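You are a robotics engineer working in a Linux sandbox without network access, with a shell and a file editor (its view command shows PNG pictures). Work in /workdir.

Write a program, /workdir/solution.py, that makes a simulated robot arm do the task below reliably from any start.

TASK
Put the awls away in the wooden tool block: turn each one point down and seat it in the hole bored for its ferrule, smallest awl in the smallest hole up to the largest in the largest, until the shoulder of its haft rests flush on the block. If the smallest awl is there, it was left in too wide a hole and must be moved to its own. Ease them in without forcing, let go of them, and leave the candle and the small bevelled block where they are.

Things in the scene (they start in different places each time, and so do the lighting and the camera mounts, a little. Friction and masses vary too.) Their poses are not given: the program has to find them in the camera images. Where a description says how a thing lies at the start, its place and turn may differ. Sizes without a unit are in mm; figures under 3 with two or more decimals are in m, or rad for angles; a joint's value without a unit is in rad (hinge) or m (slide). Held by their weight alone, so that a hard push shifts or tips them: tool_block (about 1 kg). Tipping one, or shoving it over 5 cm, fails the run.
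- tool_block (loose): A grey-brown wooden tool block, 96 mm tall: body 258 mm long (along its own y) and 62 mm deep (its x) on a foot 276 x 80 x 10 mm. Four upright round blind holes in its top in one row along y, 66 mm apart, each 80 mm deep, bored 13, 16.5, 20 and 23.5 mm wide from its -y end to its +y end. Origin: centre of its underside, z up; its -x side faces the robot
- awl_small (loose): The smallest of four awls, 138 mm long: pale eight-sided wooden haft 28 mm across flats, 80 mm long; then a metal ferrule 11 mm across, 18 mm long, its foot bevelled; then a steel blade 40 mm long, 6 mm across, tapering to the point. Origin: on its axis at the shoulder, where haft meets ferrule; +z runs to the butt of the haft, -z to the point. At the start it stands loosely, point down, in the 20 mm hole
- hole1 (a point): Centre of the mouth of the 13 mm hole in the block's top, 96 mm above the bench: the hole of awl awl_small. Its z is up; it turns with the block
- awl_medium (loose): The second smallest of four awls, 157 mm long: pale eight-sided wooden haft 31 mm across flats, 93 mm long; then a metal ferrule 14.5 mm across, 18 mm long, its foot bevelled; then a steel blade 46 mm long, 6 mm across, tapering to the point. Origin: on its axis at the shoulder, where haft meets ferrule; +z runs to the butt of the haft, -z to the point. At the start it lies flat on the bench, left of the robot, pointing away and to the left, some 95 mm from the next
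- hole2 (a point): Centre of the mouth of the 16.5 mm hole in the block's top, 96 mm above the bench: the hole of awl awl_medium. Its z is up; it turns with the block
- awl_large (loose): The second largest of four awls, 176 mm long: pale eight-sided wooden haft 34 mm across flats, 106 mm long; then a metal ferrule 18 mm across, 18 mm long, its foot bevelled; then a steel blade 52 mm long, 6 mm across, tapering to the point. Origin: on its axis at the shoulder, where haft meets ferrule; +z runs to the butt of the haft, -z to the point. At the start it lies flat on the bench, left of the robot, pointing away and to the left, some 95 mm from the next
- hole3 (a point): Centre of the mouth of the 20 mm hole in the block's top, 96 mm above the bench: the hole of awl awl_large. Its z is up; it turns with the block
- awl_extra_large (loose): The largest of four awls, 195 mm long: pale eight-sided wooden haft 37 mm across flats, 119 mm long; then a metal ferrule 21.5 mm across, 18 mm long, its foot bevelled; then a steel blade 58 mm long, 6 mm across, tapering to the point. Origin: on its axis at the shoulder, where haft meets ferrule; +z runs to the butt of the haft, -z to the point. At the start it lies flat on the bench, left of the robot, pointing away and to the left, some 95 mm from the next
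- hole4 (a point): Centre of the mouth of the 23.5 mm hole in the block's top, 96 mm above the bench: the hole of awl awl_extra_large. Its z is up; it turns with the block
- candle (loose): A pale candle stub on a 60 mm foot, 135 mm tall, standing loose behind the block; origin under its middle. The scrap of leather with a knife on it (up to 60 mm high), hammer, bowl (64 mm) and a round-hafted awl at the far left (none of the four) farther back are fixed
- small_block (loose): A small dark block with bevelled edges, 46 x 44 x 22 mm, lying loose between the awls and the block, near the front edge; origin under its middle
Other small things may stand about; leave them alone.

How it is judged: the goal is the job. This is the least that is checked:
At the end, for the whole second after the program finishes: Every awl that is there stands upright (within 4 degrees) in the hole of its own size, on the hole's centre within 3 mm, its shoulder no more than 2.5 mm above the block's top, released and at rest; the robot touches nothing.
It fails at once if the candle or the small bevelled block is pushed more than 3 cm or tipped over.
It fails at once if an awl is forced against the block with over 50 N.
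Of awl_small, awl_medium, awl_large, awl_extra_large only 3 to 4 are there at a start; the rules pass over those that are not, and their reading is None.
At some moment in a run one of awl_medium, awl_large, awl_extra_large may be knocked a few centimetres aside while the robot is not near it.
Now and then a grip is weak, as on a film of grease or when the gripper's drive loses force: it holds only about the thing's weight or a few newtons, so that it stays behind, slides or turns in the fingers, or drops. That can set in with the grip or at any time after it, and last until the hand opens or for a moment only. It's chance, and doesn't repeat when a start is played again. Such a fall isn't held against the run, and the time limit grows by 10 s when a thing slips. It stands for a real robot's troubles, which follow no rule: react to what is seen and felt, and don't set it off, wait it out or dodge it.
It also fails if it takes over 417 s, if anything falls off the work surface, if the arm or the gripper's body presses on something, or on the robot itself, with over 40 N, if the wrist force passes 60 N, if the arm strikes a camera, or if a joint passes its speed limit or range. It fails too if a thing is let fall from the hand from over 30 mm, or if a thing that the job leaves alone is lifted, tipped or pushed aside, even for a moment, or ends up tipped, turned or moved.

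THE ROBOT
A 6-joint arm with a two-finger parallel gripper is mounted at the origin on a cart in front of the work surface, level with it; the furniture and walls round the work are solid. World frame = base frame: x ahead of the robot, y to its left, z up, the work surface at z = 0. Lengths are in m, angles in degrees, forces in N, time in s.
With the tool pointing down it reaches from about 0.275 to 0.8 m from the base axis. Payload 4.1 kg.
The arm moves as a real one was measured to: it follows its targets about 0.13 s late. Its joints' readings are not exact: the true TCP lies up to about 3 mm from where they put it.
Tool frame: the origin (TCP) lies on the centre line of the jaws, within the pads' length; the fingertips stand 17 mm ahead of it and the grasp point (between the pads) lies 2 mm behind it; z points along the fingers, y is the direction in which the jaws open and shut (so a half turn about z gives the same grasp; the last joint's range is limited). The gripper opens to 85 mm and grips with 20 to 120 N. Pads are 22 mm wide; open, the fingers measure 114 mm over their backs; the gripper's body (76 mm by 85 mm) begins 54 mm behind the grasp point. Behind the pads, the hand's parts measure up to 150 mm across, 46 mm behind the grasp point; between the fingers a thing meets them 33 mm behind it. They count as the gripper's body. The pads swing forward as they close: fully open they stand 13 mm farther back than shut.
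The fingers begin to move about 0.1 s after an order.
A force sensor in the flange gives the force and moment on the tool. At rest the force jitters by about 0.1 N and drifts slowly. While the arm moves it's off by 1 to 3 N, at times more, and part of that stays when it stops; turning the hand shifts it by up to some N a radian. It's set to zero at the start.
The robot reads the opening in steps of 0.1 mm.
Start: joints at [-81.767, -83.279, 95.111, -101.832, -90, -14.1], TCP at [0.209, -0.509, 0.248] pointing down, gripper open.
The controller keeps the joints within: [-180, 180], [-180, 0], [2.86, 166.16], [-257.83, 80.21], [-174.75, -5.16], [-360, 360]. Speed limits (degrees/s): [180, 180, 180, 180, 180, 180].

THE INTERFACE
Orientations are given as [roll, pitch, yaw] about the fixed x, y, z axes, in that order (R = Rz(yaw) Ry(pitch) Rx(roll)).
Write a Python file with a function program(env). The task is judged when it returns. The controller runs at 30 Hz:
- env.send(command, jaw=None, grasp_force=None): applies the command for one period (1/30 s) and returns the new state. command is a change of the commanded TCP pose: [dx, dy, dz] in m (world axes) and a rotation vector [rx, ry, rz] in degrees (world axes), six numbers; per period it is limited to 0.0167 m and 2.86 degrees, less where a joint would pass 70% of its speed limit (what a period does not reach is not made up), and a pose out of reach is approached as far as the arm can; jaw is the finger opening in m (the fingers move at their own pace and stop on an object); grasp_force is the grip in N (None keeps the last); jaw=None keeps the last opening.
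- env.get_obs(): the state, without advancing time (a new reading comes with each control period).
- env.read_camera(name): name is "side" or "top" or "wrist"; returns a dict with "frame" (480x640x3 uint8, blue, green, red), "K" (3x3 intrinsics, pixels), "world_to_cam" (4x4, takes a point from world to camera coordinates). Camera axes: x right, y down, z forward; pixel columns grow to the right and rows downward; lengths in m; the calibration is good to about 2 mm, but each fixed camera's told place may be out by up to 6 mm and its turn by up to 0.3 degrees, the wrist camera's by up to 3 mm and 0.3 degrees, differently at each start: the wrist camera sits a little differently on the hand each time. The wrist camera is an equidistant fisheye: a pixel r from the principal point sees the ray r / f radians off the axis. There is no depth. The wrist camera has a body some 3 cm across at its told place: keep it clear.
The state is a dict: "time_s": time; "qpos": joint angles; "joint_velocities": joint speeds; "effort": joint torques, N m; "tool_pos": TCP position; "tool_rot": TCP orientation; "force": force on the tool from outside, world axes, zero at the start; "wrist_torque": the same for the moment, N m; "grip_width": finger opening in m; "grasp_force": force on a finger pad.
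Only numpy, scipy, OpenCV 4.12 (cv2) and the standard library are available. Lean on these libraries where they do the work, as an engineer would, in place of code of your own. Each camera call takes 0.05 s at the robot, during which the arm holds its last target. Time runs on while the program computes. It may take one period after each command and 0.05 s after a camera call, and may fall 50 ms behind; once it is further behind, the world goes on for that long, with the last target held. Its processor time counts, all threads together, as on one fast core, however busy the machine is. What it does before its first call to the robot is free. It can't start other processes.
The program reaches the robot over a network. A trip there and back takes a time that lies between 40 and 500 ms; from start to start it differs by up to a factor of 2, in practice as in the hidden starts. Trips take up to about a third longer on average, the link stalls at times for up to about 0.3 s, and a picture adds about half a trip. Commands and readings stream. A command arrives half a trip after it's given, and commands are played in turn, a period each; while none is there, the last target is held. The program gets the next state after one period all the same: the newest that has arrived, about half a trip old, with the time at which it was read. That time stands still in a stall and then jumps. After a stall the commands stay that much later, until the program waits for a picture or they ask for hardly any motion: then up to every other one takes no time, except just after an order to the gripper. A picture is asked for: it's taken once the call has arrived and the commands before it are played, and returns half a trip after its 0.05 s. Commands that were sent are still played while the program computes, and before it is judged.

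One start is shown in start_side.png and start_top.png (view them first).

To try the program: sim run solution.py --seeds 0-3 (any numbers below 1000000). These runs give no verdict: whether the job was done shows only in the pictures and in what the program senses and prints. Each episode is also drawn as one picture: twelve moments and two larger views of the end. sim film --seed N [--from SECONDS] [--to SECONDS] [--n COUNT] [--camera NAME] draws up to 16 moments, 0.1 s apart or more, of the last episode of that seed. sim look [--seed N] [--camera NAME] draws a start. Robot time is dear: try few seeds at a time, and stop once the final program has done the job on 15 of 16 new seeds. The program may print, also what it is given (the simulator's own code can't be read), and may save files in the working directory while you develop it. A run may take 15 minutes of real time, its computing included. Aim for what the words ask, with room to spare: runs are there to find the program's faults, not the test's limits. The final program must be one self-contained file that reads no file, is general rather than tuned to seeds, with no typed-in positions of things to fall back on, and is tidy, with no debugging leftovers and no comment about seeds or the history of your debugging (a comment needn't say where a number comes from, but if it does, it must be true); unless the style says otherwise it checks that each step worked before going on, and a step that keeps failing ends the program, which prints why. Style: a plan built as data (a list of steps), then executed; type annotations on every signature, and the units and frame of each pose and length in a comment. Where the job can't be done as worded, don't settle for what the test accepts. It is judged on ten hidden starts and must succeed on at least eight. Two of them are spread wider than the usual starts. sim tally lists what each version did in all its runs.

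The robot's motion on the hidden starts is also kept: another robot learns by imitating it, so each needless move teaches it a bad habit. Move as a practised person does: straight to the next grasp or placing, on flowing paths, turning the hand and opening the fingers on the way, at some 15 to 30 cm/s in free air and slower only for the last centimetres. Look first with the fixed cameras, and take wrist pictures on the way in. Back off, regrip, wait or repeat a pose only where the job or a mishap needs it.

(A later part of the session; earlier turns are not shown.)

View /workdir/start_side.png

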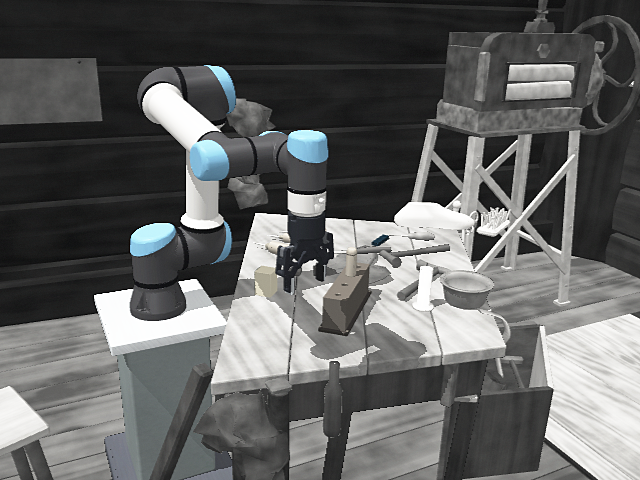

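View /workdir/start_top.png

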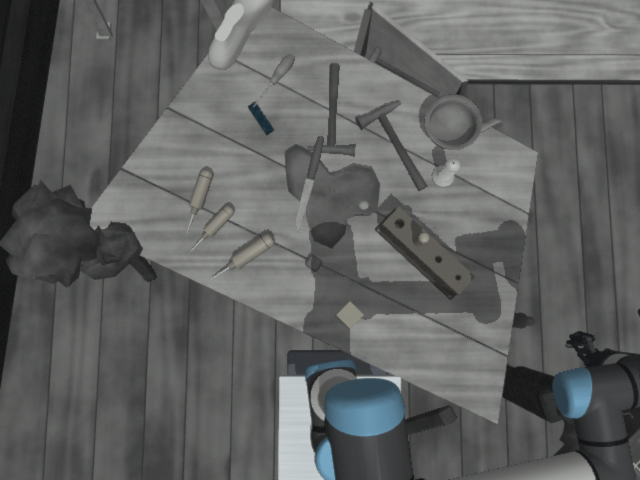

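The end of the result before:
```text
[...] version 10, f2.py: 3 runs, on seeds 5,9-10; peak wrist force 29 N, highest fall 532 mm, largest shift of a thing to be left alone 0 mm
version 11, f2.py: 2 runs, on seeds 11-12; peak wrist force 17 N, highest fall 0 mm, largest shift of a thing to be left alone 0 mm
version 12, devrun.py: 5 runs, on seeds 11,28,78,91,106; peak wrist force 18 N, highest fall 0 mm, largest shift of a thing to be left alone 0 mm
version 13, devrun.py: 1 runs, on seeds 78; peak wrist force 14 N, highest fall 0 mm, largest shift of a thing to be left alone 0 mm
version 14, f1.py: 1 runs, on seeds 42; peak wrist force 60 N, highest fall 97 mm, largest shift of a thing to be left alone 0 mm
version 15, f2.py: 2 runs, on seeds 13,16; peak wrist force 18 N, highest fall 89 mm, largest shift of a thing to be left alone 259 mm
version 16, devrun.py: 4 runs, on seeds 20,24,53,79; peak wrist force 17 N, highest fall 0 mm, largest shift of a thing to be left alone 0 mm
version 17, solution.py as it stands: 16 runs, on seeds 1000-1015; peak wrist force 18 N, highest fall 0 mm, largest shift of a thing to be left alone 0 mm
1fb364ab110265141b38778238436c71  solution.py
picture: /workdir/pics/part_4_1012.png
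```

```bash
cd /workdir && ls pics | grep -E "_(13|16|5|9|10)\.png"; tail -5 f2.py; sim film --seed 13 --n 16 --camera top; sim film --seed 16 --n 16 --camera top
```

View /workdir/pics/part_4_1012.png

```text
film_10_5.png
film_24_5.png
film_27_10.png
film_27_5.png
film_27_9.png
film_38_13.png
film_38_16.png
look_5.png
part_1_5.png
    except Exception: print(_tb.format_exc())
    j=_J[0];print('  final',[(a.hole,((np.linalg.inv(hole_frame(j.scene.block,h))@j.scene.awls[a])[:3,3]*1e3).round(1).tolist()) for a,h in j.scene.holes.items()])
    name=f'd/run_{_tm.time_ns()//10**6%10**9}.pkl'
    _pk.dump((_LOG,_PICS,_FITS,_EV),open(name,'wb'));print(name,'mount',_J and _J[0].mount is not None and ((_J[0].mount-_J[0].told_mount)[:3,3]*1e3).round(1))
FAULTS.update({('carry',0):(14,3,.001),('carry',1):(22,3,.001),('carry',2):(26,4,.001),('carry',3):(50,3,.002)})
picture: /workdir/pics/part_5_13.png
picture: /workdir/pics/part_6_16.png
```

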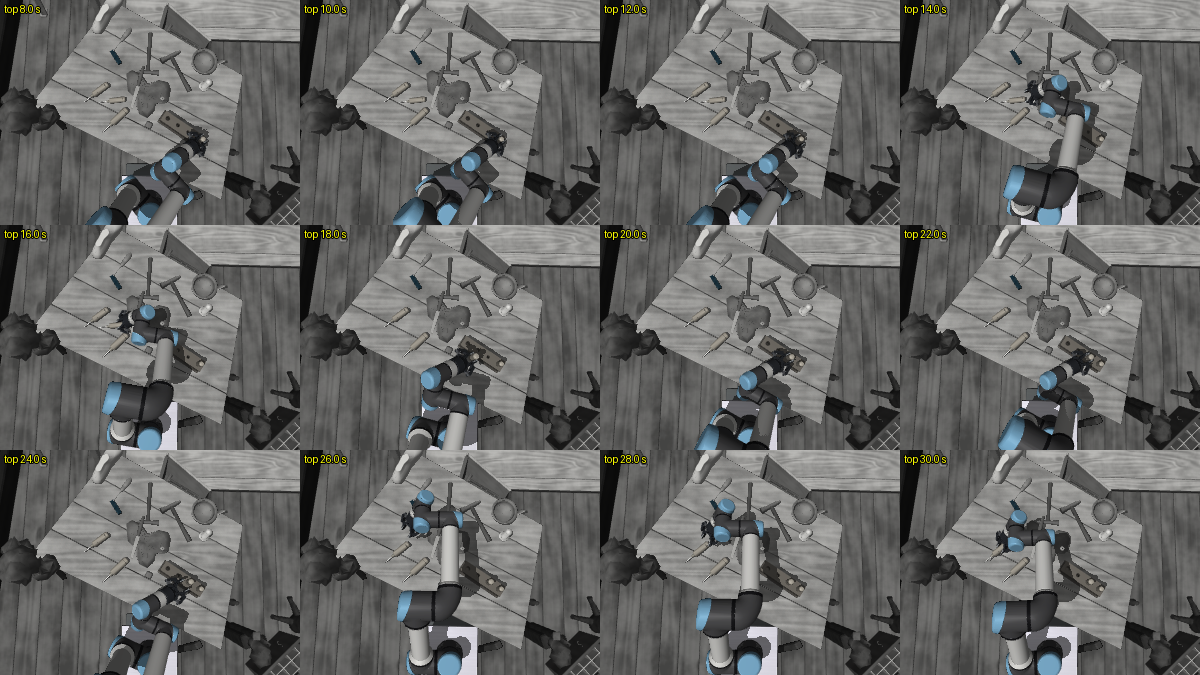

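View /workdir/pics/part_5_13.png

View /workdir/pics/part_6_16.png

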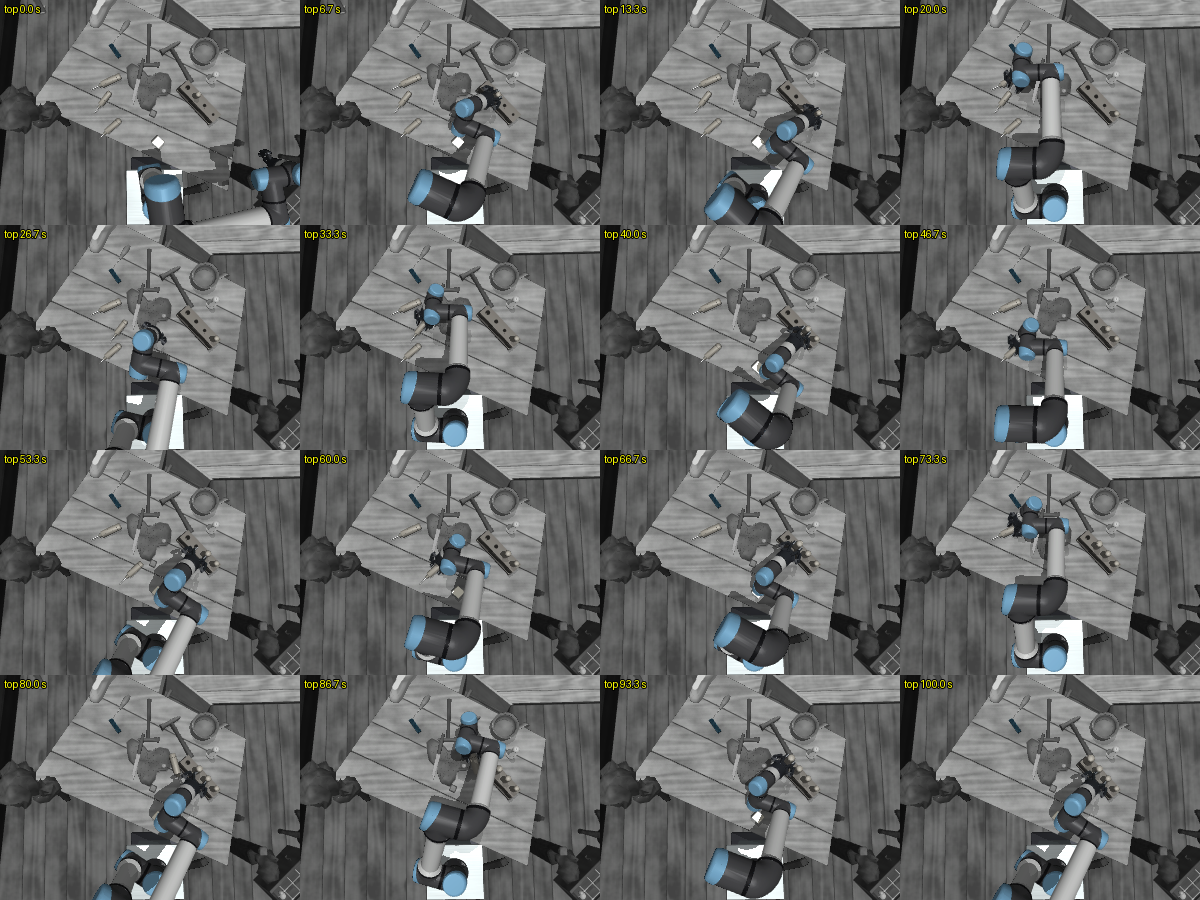

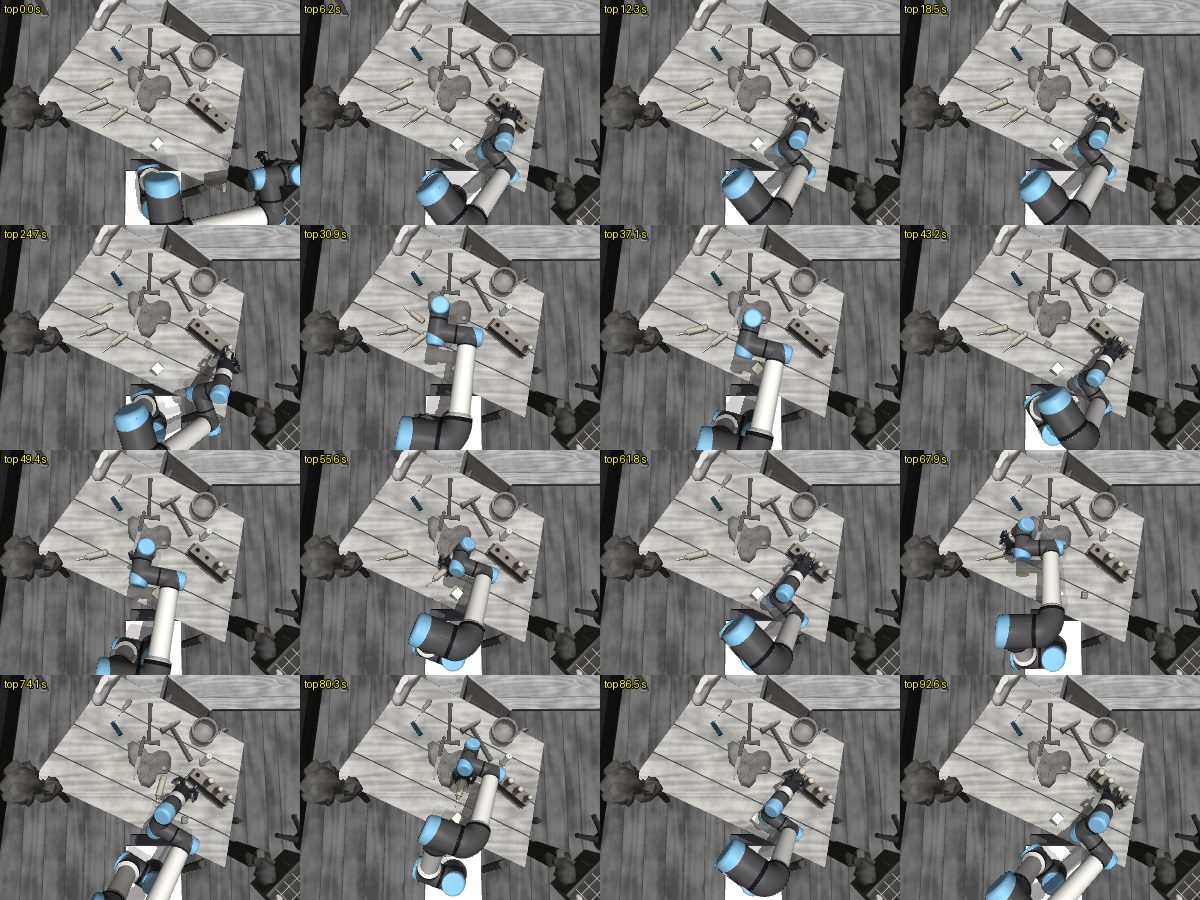

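```bash
cd /workdir && sim film --seed 16 --from 47 --to 59 --n 16 --camera wrist; sim film --seed 16 --from 47 --to 59 --n 16 --camera side; ls -t d/run_* | head -12
```

```text
picture: /workdir/pics/part_7_16.png
picture: /workdir/pics/part_8_16.png
d/run_228625584.pkl
d/run_228624576.pkl
d/run_228618001.pkl
d/run_228612996.pkl
d/run_228033204.pkl
d/run_227999140.pkl
d/run_227720342.pkl
d/run_227534894.pkl
d/run_227526316.pkl
d/run_227463120.pkl
d/run_227458222.pkl
d/run_227415069.pkl
```

View /workdir/pics/part_7_16.png

```bash
cd /workdir && for f in 228033204 227999140; do echo == $f; python3 ana.py d/run_$f.pkl ev; done; cat ana.py; cat harness.txt
```

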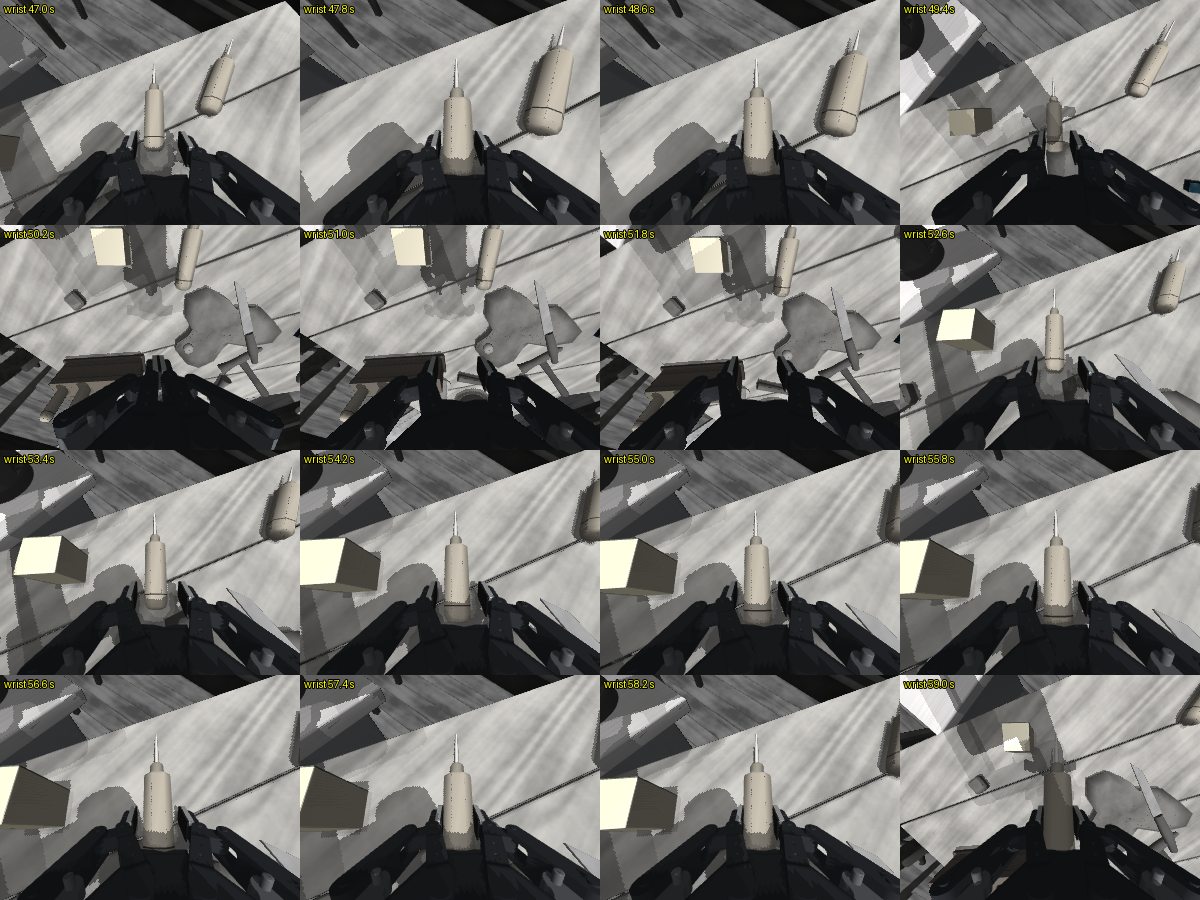

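```text
== 228033204
[('approach', 0, 0.9), ('grip', 0, 4.2), ('carry', 0, 6.0), ('approach', 0, 8.0), ('grip', 0, 8.9), ('carry', 0, 10.6), ('seat', 0, 12.4), ('release', 0, 16.2), ('approach', 1, 16.8), ('grip', 1, 20.3), ('carry', 1, 22.3), ('approach', 1, 26.0), ('grip', 1, 28.0), ('carry', 1, 33.8), ('seat', 1, 36.8), ('release', 1, 41.5), ('approach', 2, 42.1), ('grip', 2, 45.1), ('carry', 2, 46.7), ('approach', 2, 52.8), ('grip', 2, 55.0), ('carry', 2, 60.8), ('seat', 2, 63.6), ('release', 2, 68.5), ('approach', 3, 69.0), ('grip', 3, 72.0), ('carry', 3, 73.7), ('approach', 3, 79.9), ('grip', 3, 82.3), ('carry', 3, 88.1), ('seat', 3, 90.8), ('release', 3, 95.4)]
0 wrist 0.32 []
1 top 0.89 []
2 wrist 4.22 [('pad', 0.85), ('pad', 0.86), ('pad', 0.85), ('pad', 0.85), ('blo', 0.96), ('awl', 0.99), ('awl', 1.0), ('awl', 0.99)]
3 wrist 8.9 [('blo', 0.97), ('awl', 0.99), ('awl', 0.81), ('awl', 0.99)]
4 wrist 12.4 [('awl', 0.98), ('blo', 0.98)]
5 wrist 16.24 [('awl', 0.98)]
6 top 16.81 []
7 wrist 20.32 [('awl', 0.93), ('awl', 0.67), ('awl', 0.94), ('awl', 0.47), ('awl', 0.55), ('awl', 0.32), ('awl', 0.94)]
8 top 26.0 []
9 wrist 27.96 [('awl', 0.98)]
10 wrist 36.82 [('awl', 0.97), ('blo', 0.98)]
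11 top 42.07 []
12 wrist 45.12 [('awl', 0.99)]
13 top 50.27 []
14 wrist 51.91 [('blo', 0.93), ('awl', 0.14), ('awl', 0.17), ('awl', 0.21), ('awl', 0.23), ('awl', 0.32), ('awl', 0.29), ('awl', 0.31), ('awl', 0.35), ('awl', 0.32), ('awl', 0.26), ('awl', 0.32), ('awl', 0.32)]
15 top 52.81 []
16 wrist 55.02 [('awl', 0.94)]
17 wrist 63.61 [('awl', 0.97), ('blo', 0.92)]
18 top 69.04 []
19 wrist 72.05 [('awl', 0.96)]
20 top 77.88 []
21 wrist 79.2 [('blo', 0.89), ('awl', 0.23), ('awl', 0.22), ('awl', 0.35), ('awl', 0.23), ('awl', 0.44), ('awl', 0.32)]
22 top 79.92 []
23 wrist 82.3 [('awl', 0.31), ('awl', 0.96)]
24 wrist 90.8 [('awl', 0.98), ('blo', 0.85)]
25 wrist 97.62 [('blo', 0.86), ('awl', 1.0), ('awl', 1.0), ('awl', 0.99), ('awl', 0.8), ('awl', 1.0), ('awl', 0.99), ('awl', 0.99), ('awl', 0.96), ('awl', 0.96), ('awl', 1.0), ('awl', 1.0), ('awl', 0.93)]
26 top 98.32 []
== 227999140
[('approach', 0, 0.7), ('grip', 0, 3.9), ('carry', 0, 5.5), ('approach', 0, 9.4), ('grip', 0, 10.8), ('carry', 0, 12.4), ('approach', 0, 14.9), ('grip', 0, 16.3), ('carry', 0, 17.9), ('seat', 0, 19.5), ('release', 0, 23.3), ('approach', 1, 23.7), ('grip', 1, 27.4), ('carry', 1, 28.9), ('approach', 1, 31.9), ('grip', 1, 33.9), ('carry', 1, 35.4), ('seat', 1, 38.9), ('release', 1, 42.8), ('approach', 2, 43.3), ('grip', 2, 46.5), ('carry', 2, 48.0), ('approach', 2, 51.1), ('grip', 2, 52.7), ('carry', 2, 57.5), ('seat', 2, 60.2), ('release', 2, 64.2), ('approach', 3, 64.7), ('grip', 3, 67.9), ('carry', 3, 69.4), ('approach', 3, 75.4), ('grip', 3, 77.3), ('carry', 3, 82.2), ('seat', 3, 84.7), ('release', 3, 88.6)]
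0 wrist 0.28 []
1 top 0.73 []
2 wrist 3.85 [('pad', 0.7), ('pad', 0.89), ('pad', 0.89), ('pad', 0.76), ('blo', 0.95), ('awl', 0.99), ('awl', 0.92), ('awl', 0.99)]
3 top 7.94 []
4 wrist 9.44 [('blo', 0.87), ('awl', 0.33), ('awl', 0.36), ('awl', 0.28), ('awl', 0.38), ('awl', 0.41), ('awl', 0.3), ('awl', 0.15), ('awl', 0.16), ('awl', 0.16), ('awl', 0.27), ('awl', 0.24), ('awl', 0.31), ('awl', 0.97), ('awl', 1.0), ('awl', 1.0)]
5 wrist 10.82 [('blo', 0.93), ('awl', 0.9), ('awl', 0.98), ('awl', 0.99)]
6 wrist 16.27 [('blo', 0.96), ('awl', 0.91), ('awl', 0.95), ('awl', 0.98)]
7 wrist 19.52 [('awl', 0.98), ('blo', 0.98)]
8 top 23.69 []
9 wrist 27.45 [('awl', 0.96)]
10 top 31.94 []
11 wrist 33.85 [('awl', 1.0)]
12 wrist 38.86 [('awl', 0.98), ('blo', 0.97)]
13 top 43.27 []
14 wrist 46.49 [('awl', 0.93)]
15 top 51.1 []
16 wrist 52.73 [('awl', 0.96)]
17 wrist 60.19 [('awl', 0.98), ('blo', 0.93)]
18 top 64.67 []
19 wrist 67.89 [('awl', 0.94)]
20 top 73.37 []
21 wrist 74.78 [('blo', 0.92), ('awl', 0.38), ('awl', 0.35), ('awl', 0.33), ('awl', 0.44), ('awl', 0.3), ('awl', 0.34)]
22 top 75.39 []
23 wrist 77.29 [('awl', 0.94)]
24 wrist 84.71 [('awl', 0.98), ('blo', 0.87)]
25 wrist 90.58 [('blo', 0.86), ('awl', 0.72), ('awl', 0.97), ('awl', 0.98), ('awl', 0.81), ('awl', 0.99), ('awl', 0.99), ('awl', 0.99), ('awl', 0.99), ('awl', 0.93), ('awl', 0.93), ('awl', 0.99), ('awl', 0.99)]
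26 top 91.12 []
from dev import *
import sys
LOG,PICS,FITS,EV=pickle.load(open(sys.argv[1],'rb'))
mode=sys.argv[2]
if mode=='ev':
    print([(e[0],e[1],round(e[3],1)) for e in EV])
    for i,(n,p,o,k) in enumerate(PICS):
        print(i,n,round(o['time_s'],2),[(f[1][:3],round(f[2],2)) for f in FITS if f[0]==i][:22])
if mode=='pics':
    ims=[]
    for i in map(int,sys.argv[3:]):
        n,p,o,k=PICS[i];im=p['frame'].copy()
        for f in FITS:
            if f[0]==i and f[1][:3]!='pad':
                v=View(p,True,f[5])
                if any(g[0]==i and g[1]==f[1] and g[2]>f[2] and np.linalg.norm((g[4]-f[4])[:3,3])<.02 for g in FITS): continue
                for pts,kind in f[6]:
                    if len(pts):
                        for u in v.pixels(apply(f[4],pts)): cv2.circle(im,tuple(np.round(u).astype(int).tolist()),1,[(0,0,255),(0,255,0),(255,0,0),(0,255,255)][kind],-1)
        ims.append(cv2.putText(im,str(i),(5,470),0,1,(0,255,255),2))
    while len(ims)%3: ims.append(ims[0]*0)
    cv2.imwrite('m.png',np.vstack([np.hstack(ims[k:k+3]) for k in range(0,len(ims),3)]))
if mode=='log':
    t0,t1,st=float(sys.argv[3]),float(sys.argv[4]),int(sys.argv[5])
    P=LOG[0][2]['tool_pos']+np.cumsum([l[0][:3] for l in LOG],0)
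    for i,(c,j,o) in enumerate(LOG):
        if t0<=o['time_s']<=t1 and i%st==0: print(round(o['time_s'],2),'cmdz %.1f'%(P[i,2]*1e3),o['tool_pos']*1e3,o['force'].round(1),'w %.1f g %.0f'%(o['grip_width']*1e3,o['grasp_force']))

import pickle as _pk, time as _tm, traceback as _tb
_program=program; _fit=fit; _LOG=[]; _PICS=[]; _FITS=[]; _EV=[]; _J=[]
def fit(view,model,guess,spread,reaches,lowest_row=476):
    f=_fit(view,model,guess,spread,reaches,lowest_row)
    if view.fisheye: _FITS.append((len(_PICS)-1,model.__qualname__.split('.')[0],f.support,guess,f.frame,view.camera,[(e.points,e.kind) for e in model(apply(np.linalg.inv(f.frame),view.camera[:3,3]))] if f.support>.45 else []))
    return f
FAULTS={};MISAIM={}
class _Env:
    def __init__(s,e): s.e=e
    def get_obs(s): return s.e.get_obs()
    def send(s,c,jaw=None,grasp_force=None):
        if _EV:
            for key,(at,n,extra) in list(FAULTS.items()):
                k=len(_LOG)-_EV[-1][2]
                if key==_EV[-1][:2] and k>=at and _J[0].held:
                    if k>=at+n: FAULTS.pop(key)
                    else: jaw=_J[0].held.flats+extra
        o=s.e.send(c,jaw=jaw,grasp_force=grasp_force);_LOG.append((c,jaw,o));return o
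    def read_camera(s,n):
        p=s.e.read_camera(n);_PICS.append((n,p,s.e.get_obs(),len(_LOG)));return p
def _wrap(f):
    def g(job,awl):
        _EV.append((f.__name__,awl and awl.hole,len(_LOG),job.arm.state['time_s']));_J[:]=[job]
        if f.__name__=='seat' and awl.hole in MISAIM: job.seat_pose=shifted(job.seat_pose,np.array(MISAIM.pop(awl.hole)))
        f(job,awl)
        if f.__name__=='seat': print('  seat',awl.hole,'dz %.1f'%((job.arm.pose[2]-job.seat_pose[2])*1e3),'rpy',job.seat_pose[3:].round(1),'t %.1f'%job.arm.state['time_s'],'Fxy before contact %.1f'%max(np.linalg.norm((l[2]['force']-_LOG[_EV[-1][2]][2]['force'])[:2]) for l in _LOG[_EV[-1][2]:-6]))
    g.__name__=f.__name__;return g
FETCH=tuple(map(_wrap,FETCH));PUT_AWAY=tuple(map(_wrap,PUT_AWAY))
def program(env):
    try: _program(_Env(env))
    except Exception: print(_tb.format_exc())
    j=_J[0];print('  final',[(a.hole,((np.linalg.inv(hole_frame(j.scene.block,h))@j.scene.awls[a])[:3,3]*1e3).round(1).tolist()) for a,h in j.scene.holes.items()])
    name=f'd/run_{_tm.time_ns()//10**6%10**9}.pkl'
    _pk.dump((_LOG,_PICS,_FITS,_EV),open(name,'wb'));print(name,'mount',_J and _J[0].mount is not None and ((_J[0].mount-_J[0].told_mount)[:3,3]*1e3).round(1))
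```

```bash
cd /workdir && sim film --seed 16 --from 27 --to 39 --n 16 --camera wrist;  sim film --seed 16 --from 48.6 --to 50.1 --n 16 --camera wrist
```

```text
picture: /workdir/pics/part_9_16.png
picture: /workdir/pics/part_10_16.png
```

View /workdir/pics/part_9_16.png

View /workdir/pics/part_10_16.png

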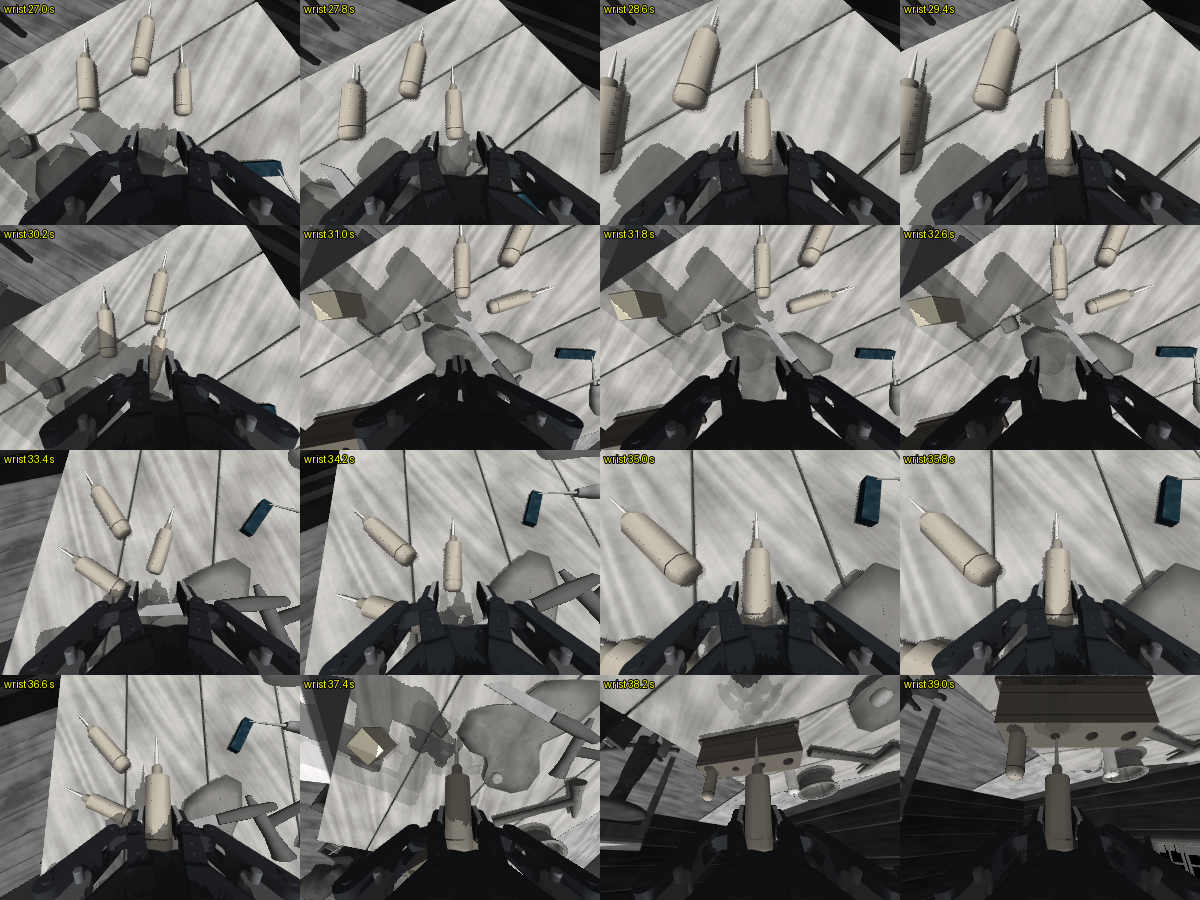

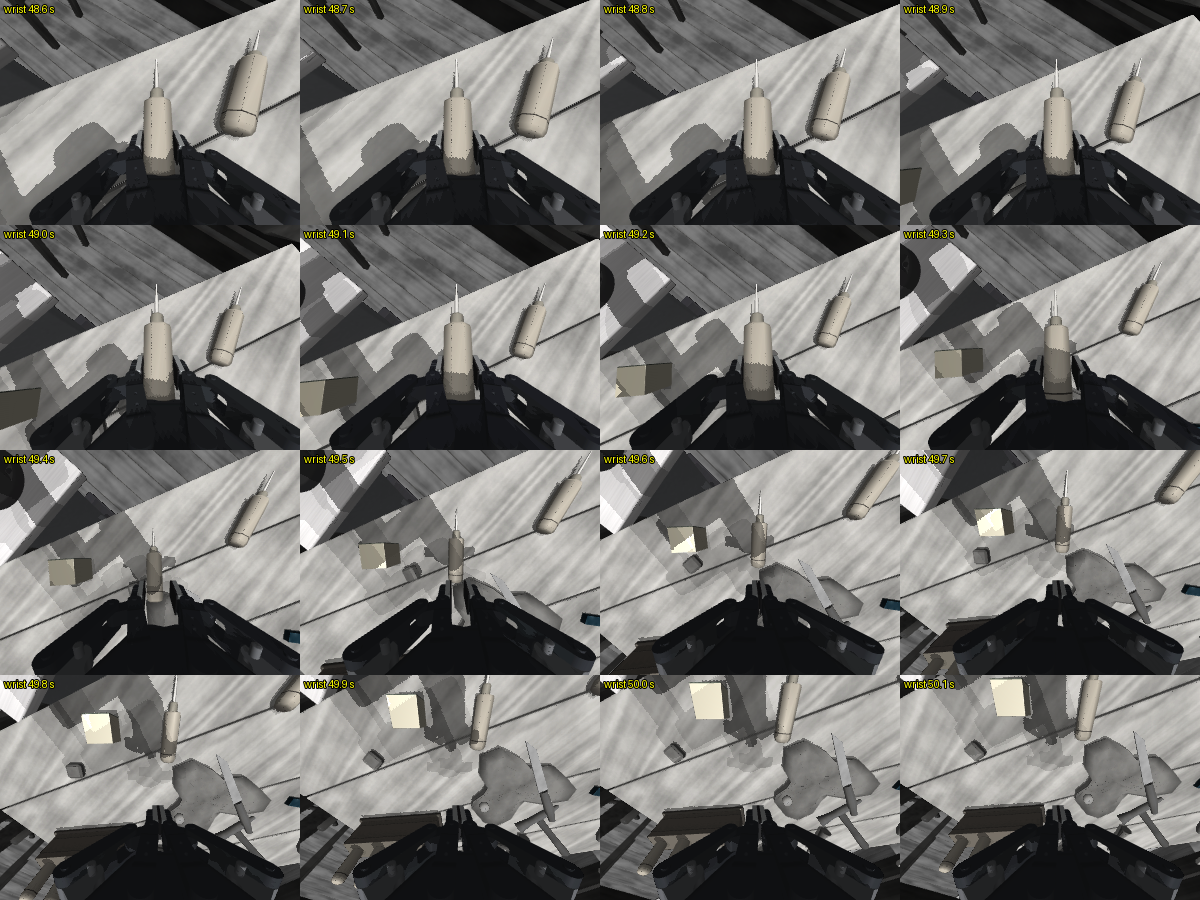

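View /workdir/pics/film_27_10.png

View /workdir/pics/film_27_5.png

```bash
cd /workdir && sim film --seed 1009 --from 44 --to 50 --n 12 --camera wrist | sed 's/picture: //' | xargs -I{} cp {} m.png; md5sum solution.py
```

View /workdir/m.png

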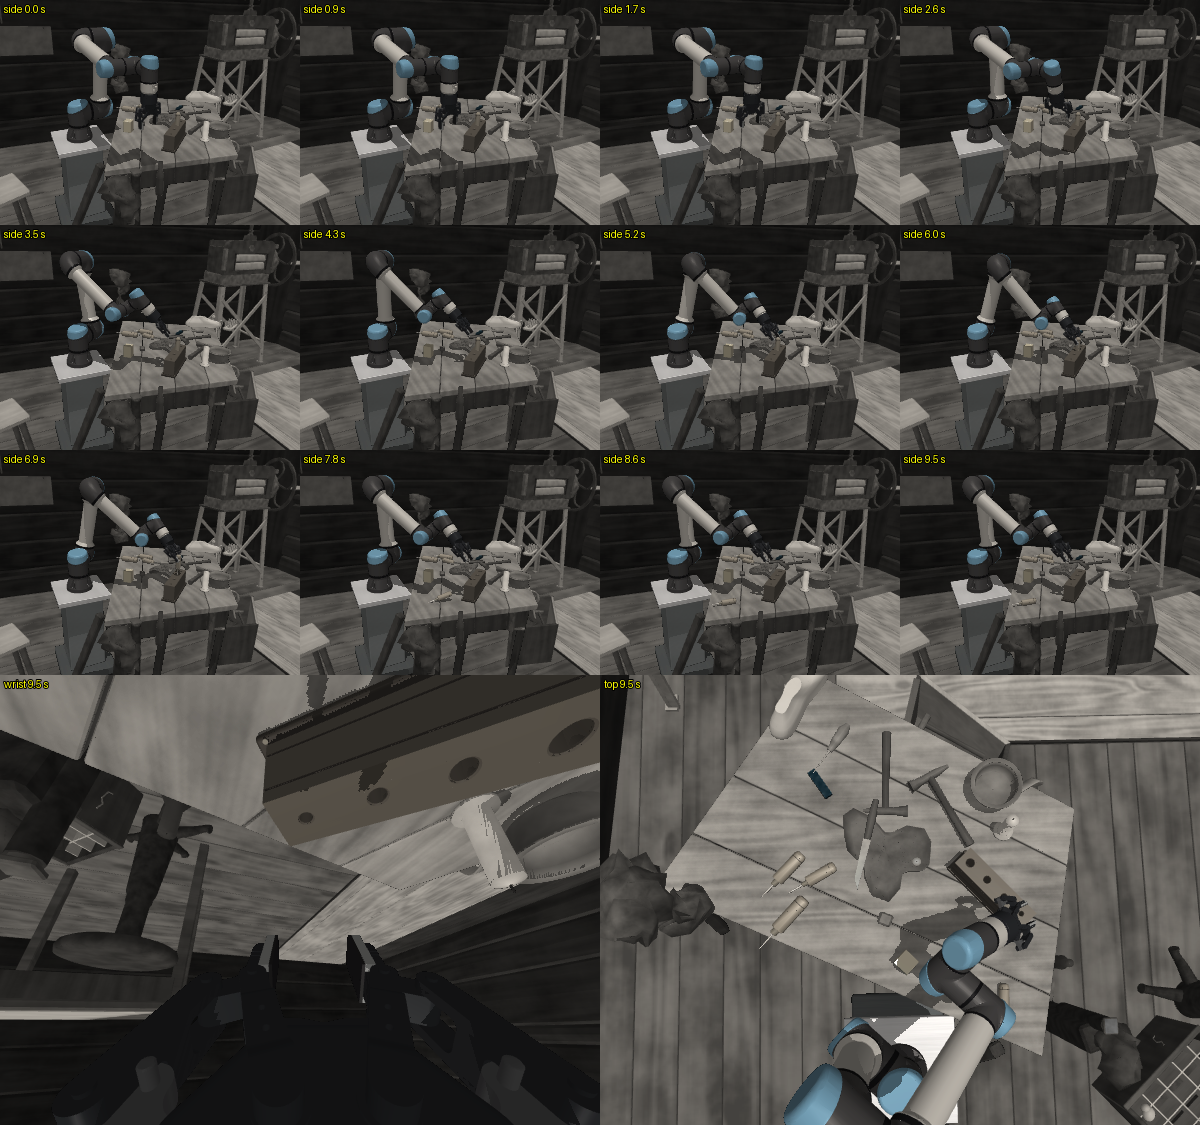

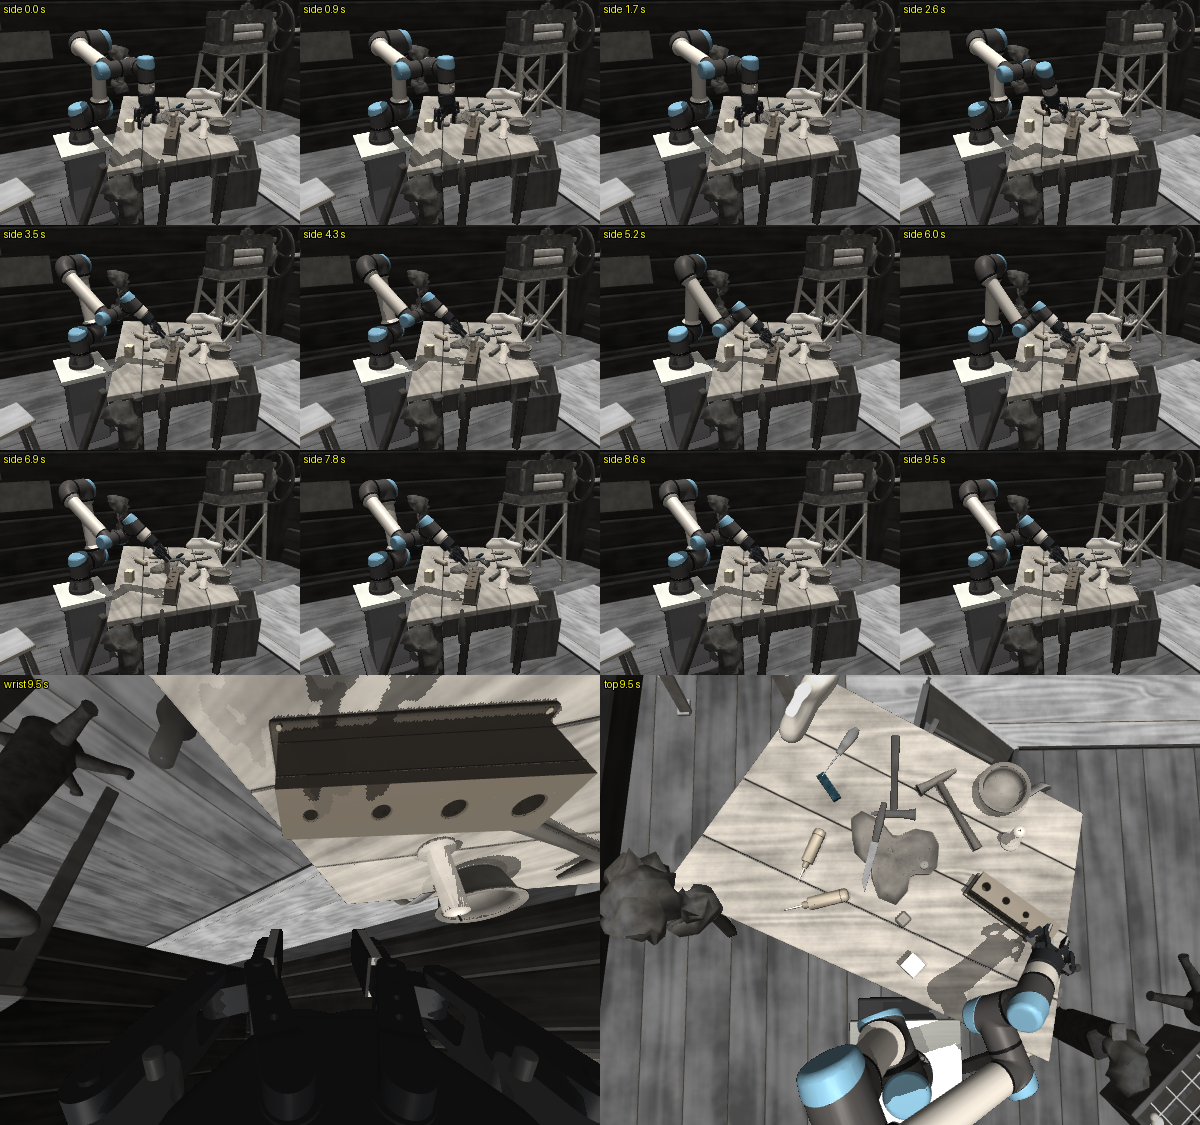

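```text
1fb364ab110265141b38778238436c71  solution.py
```

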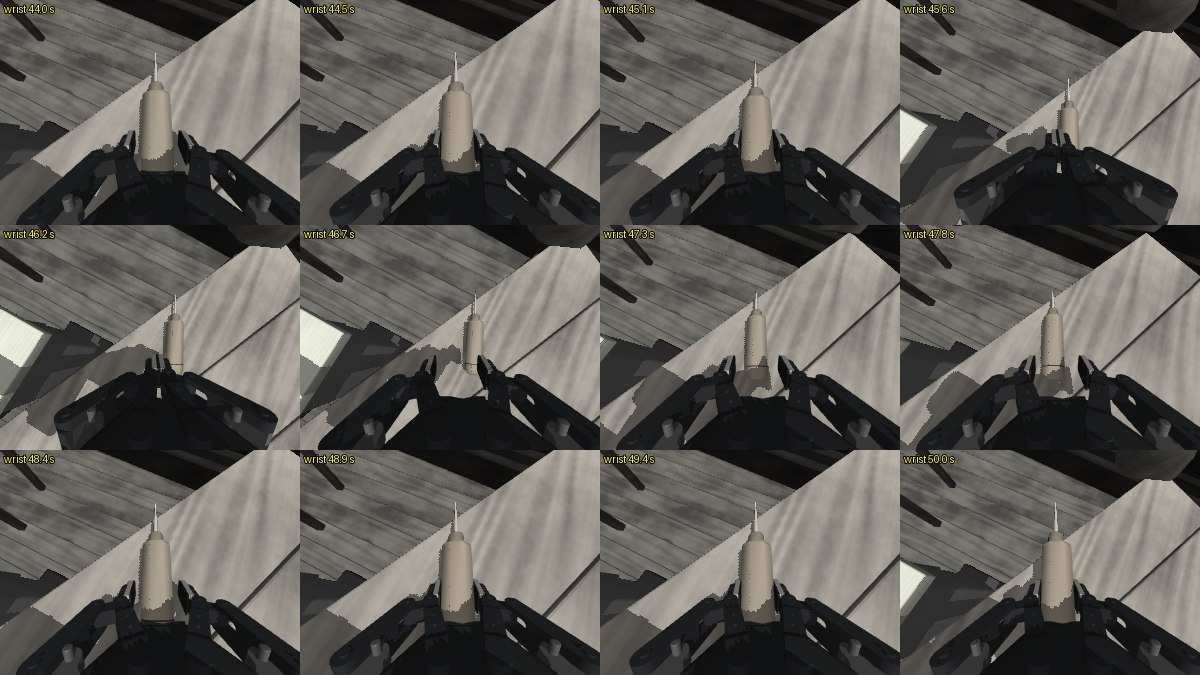

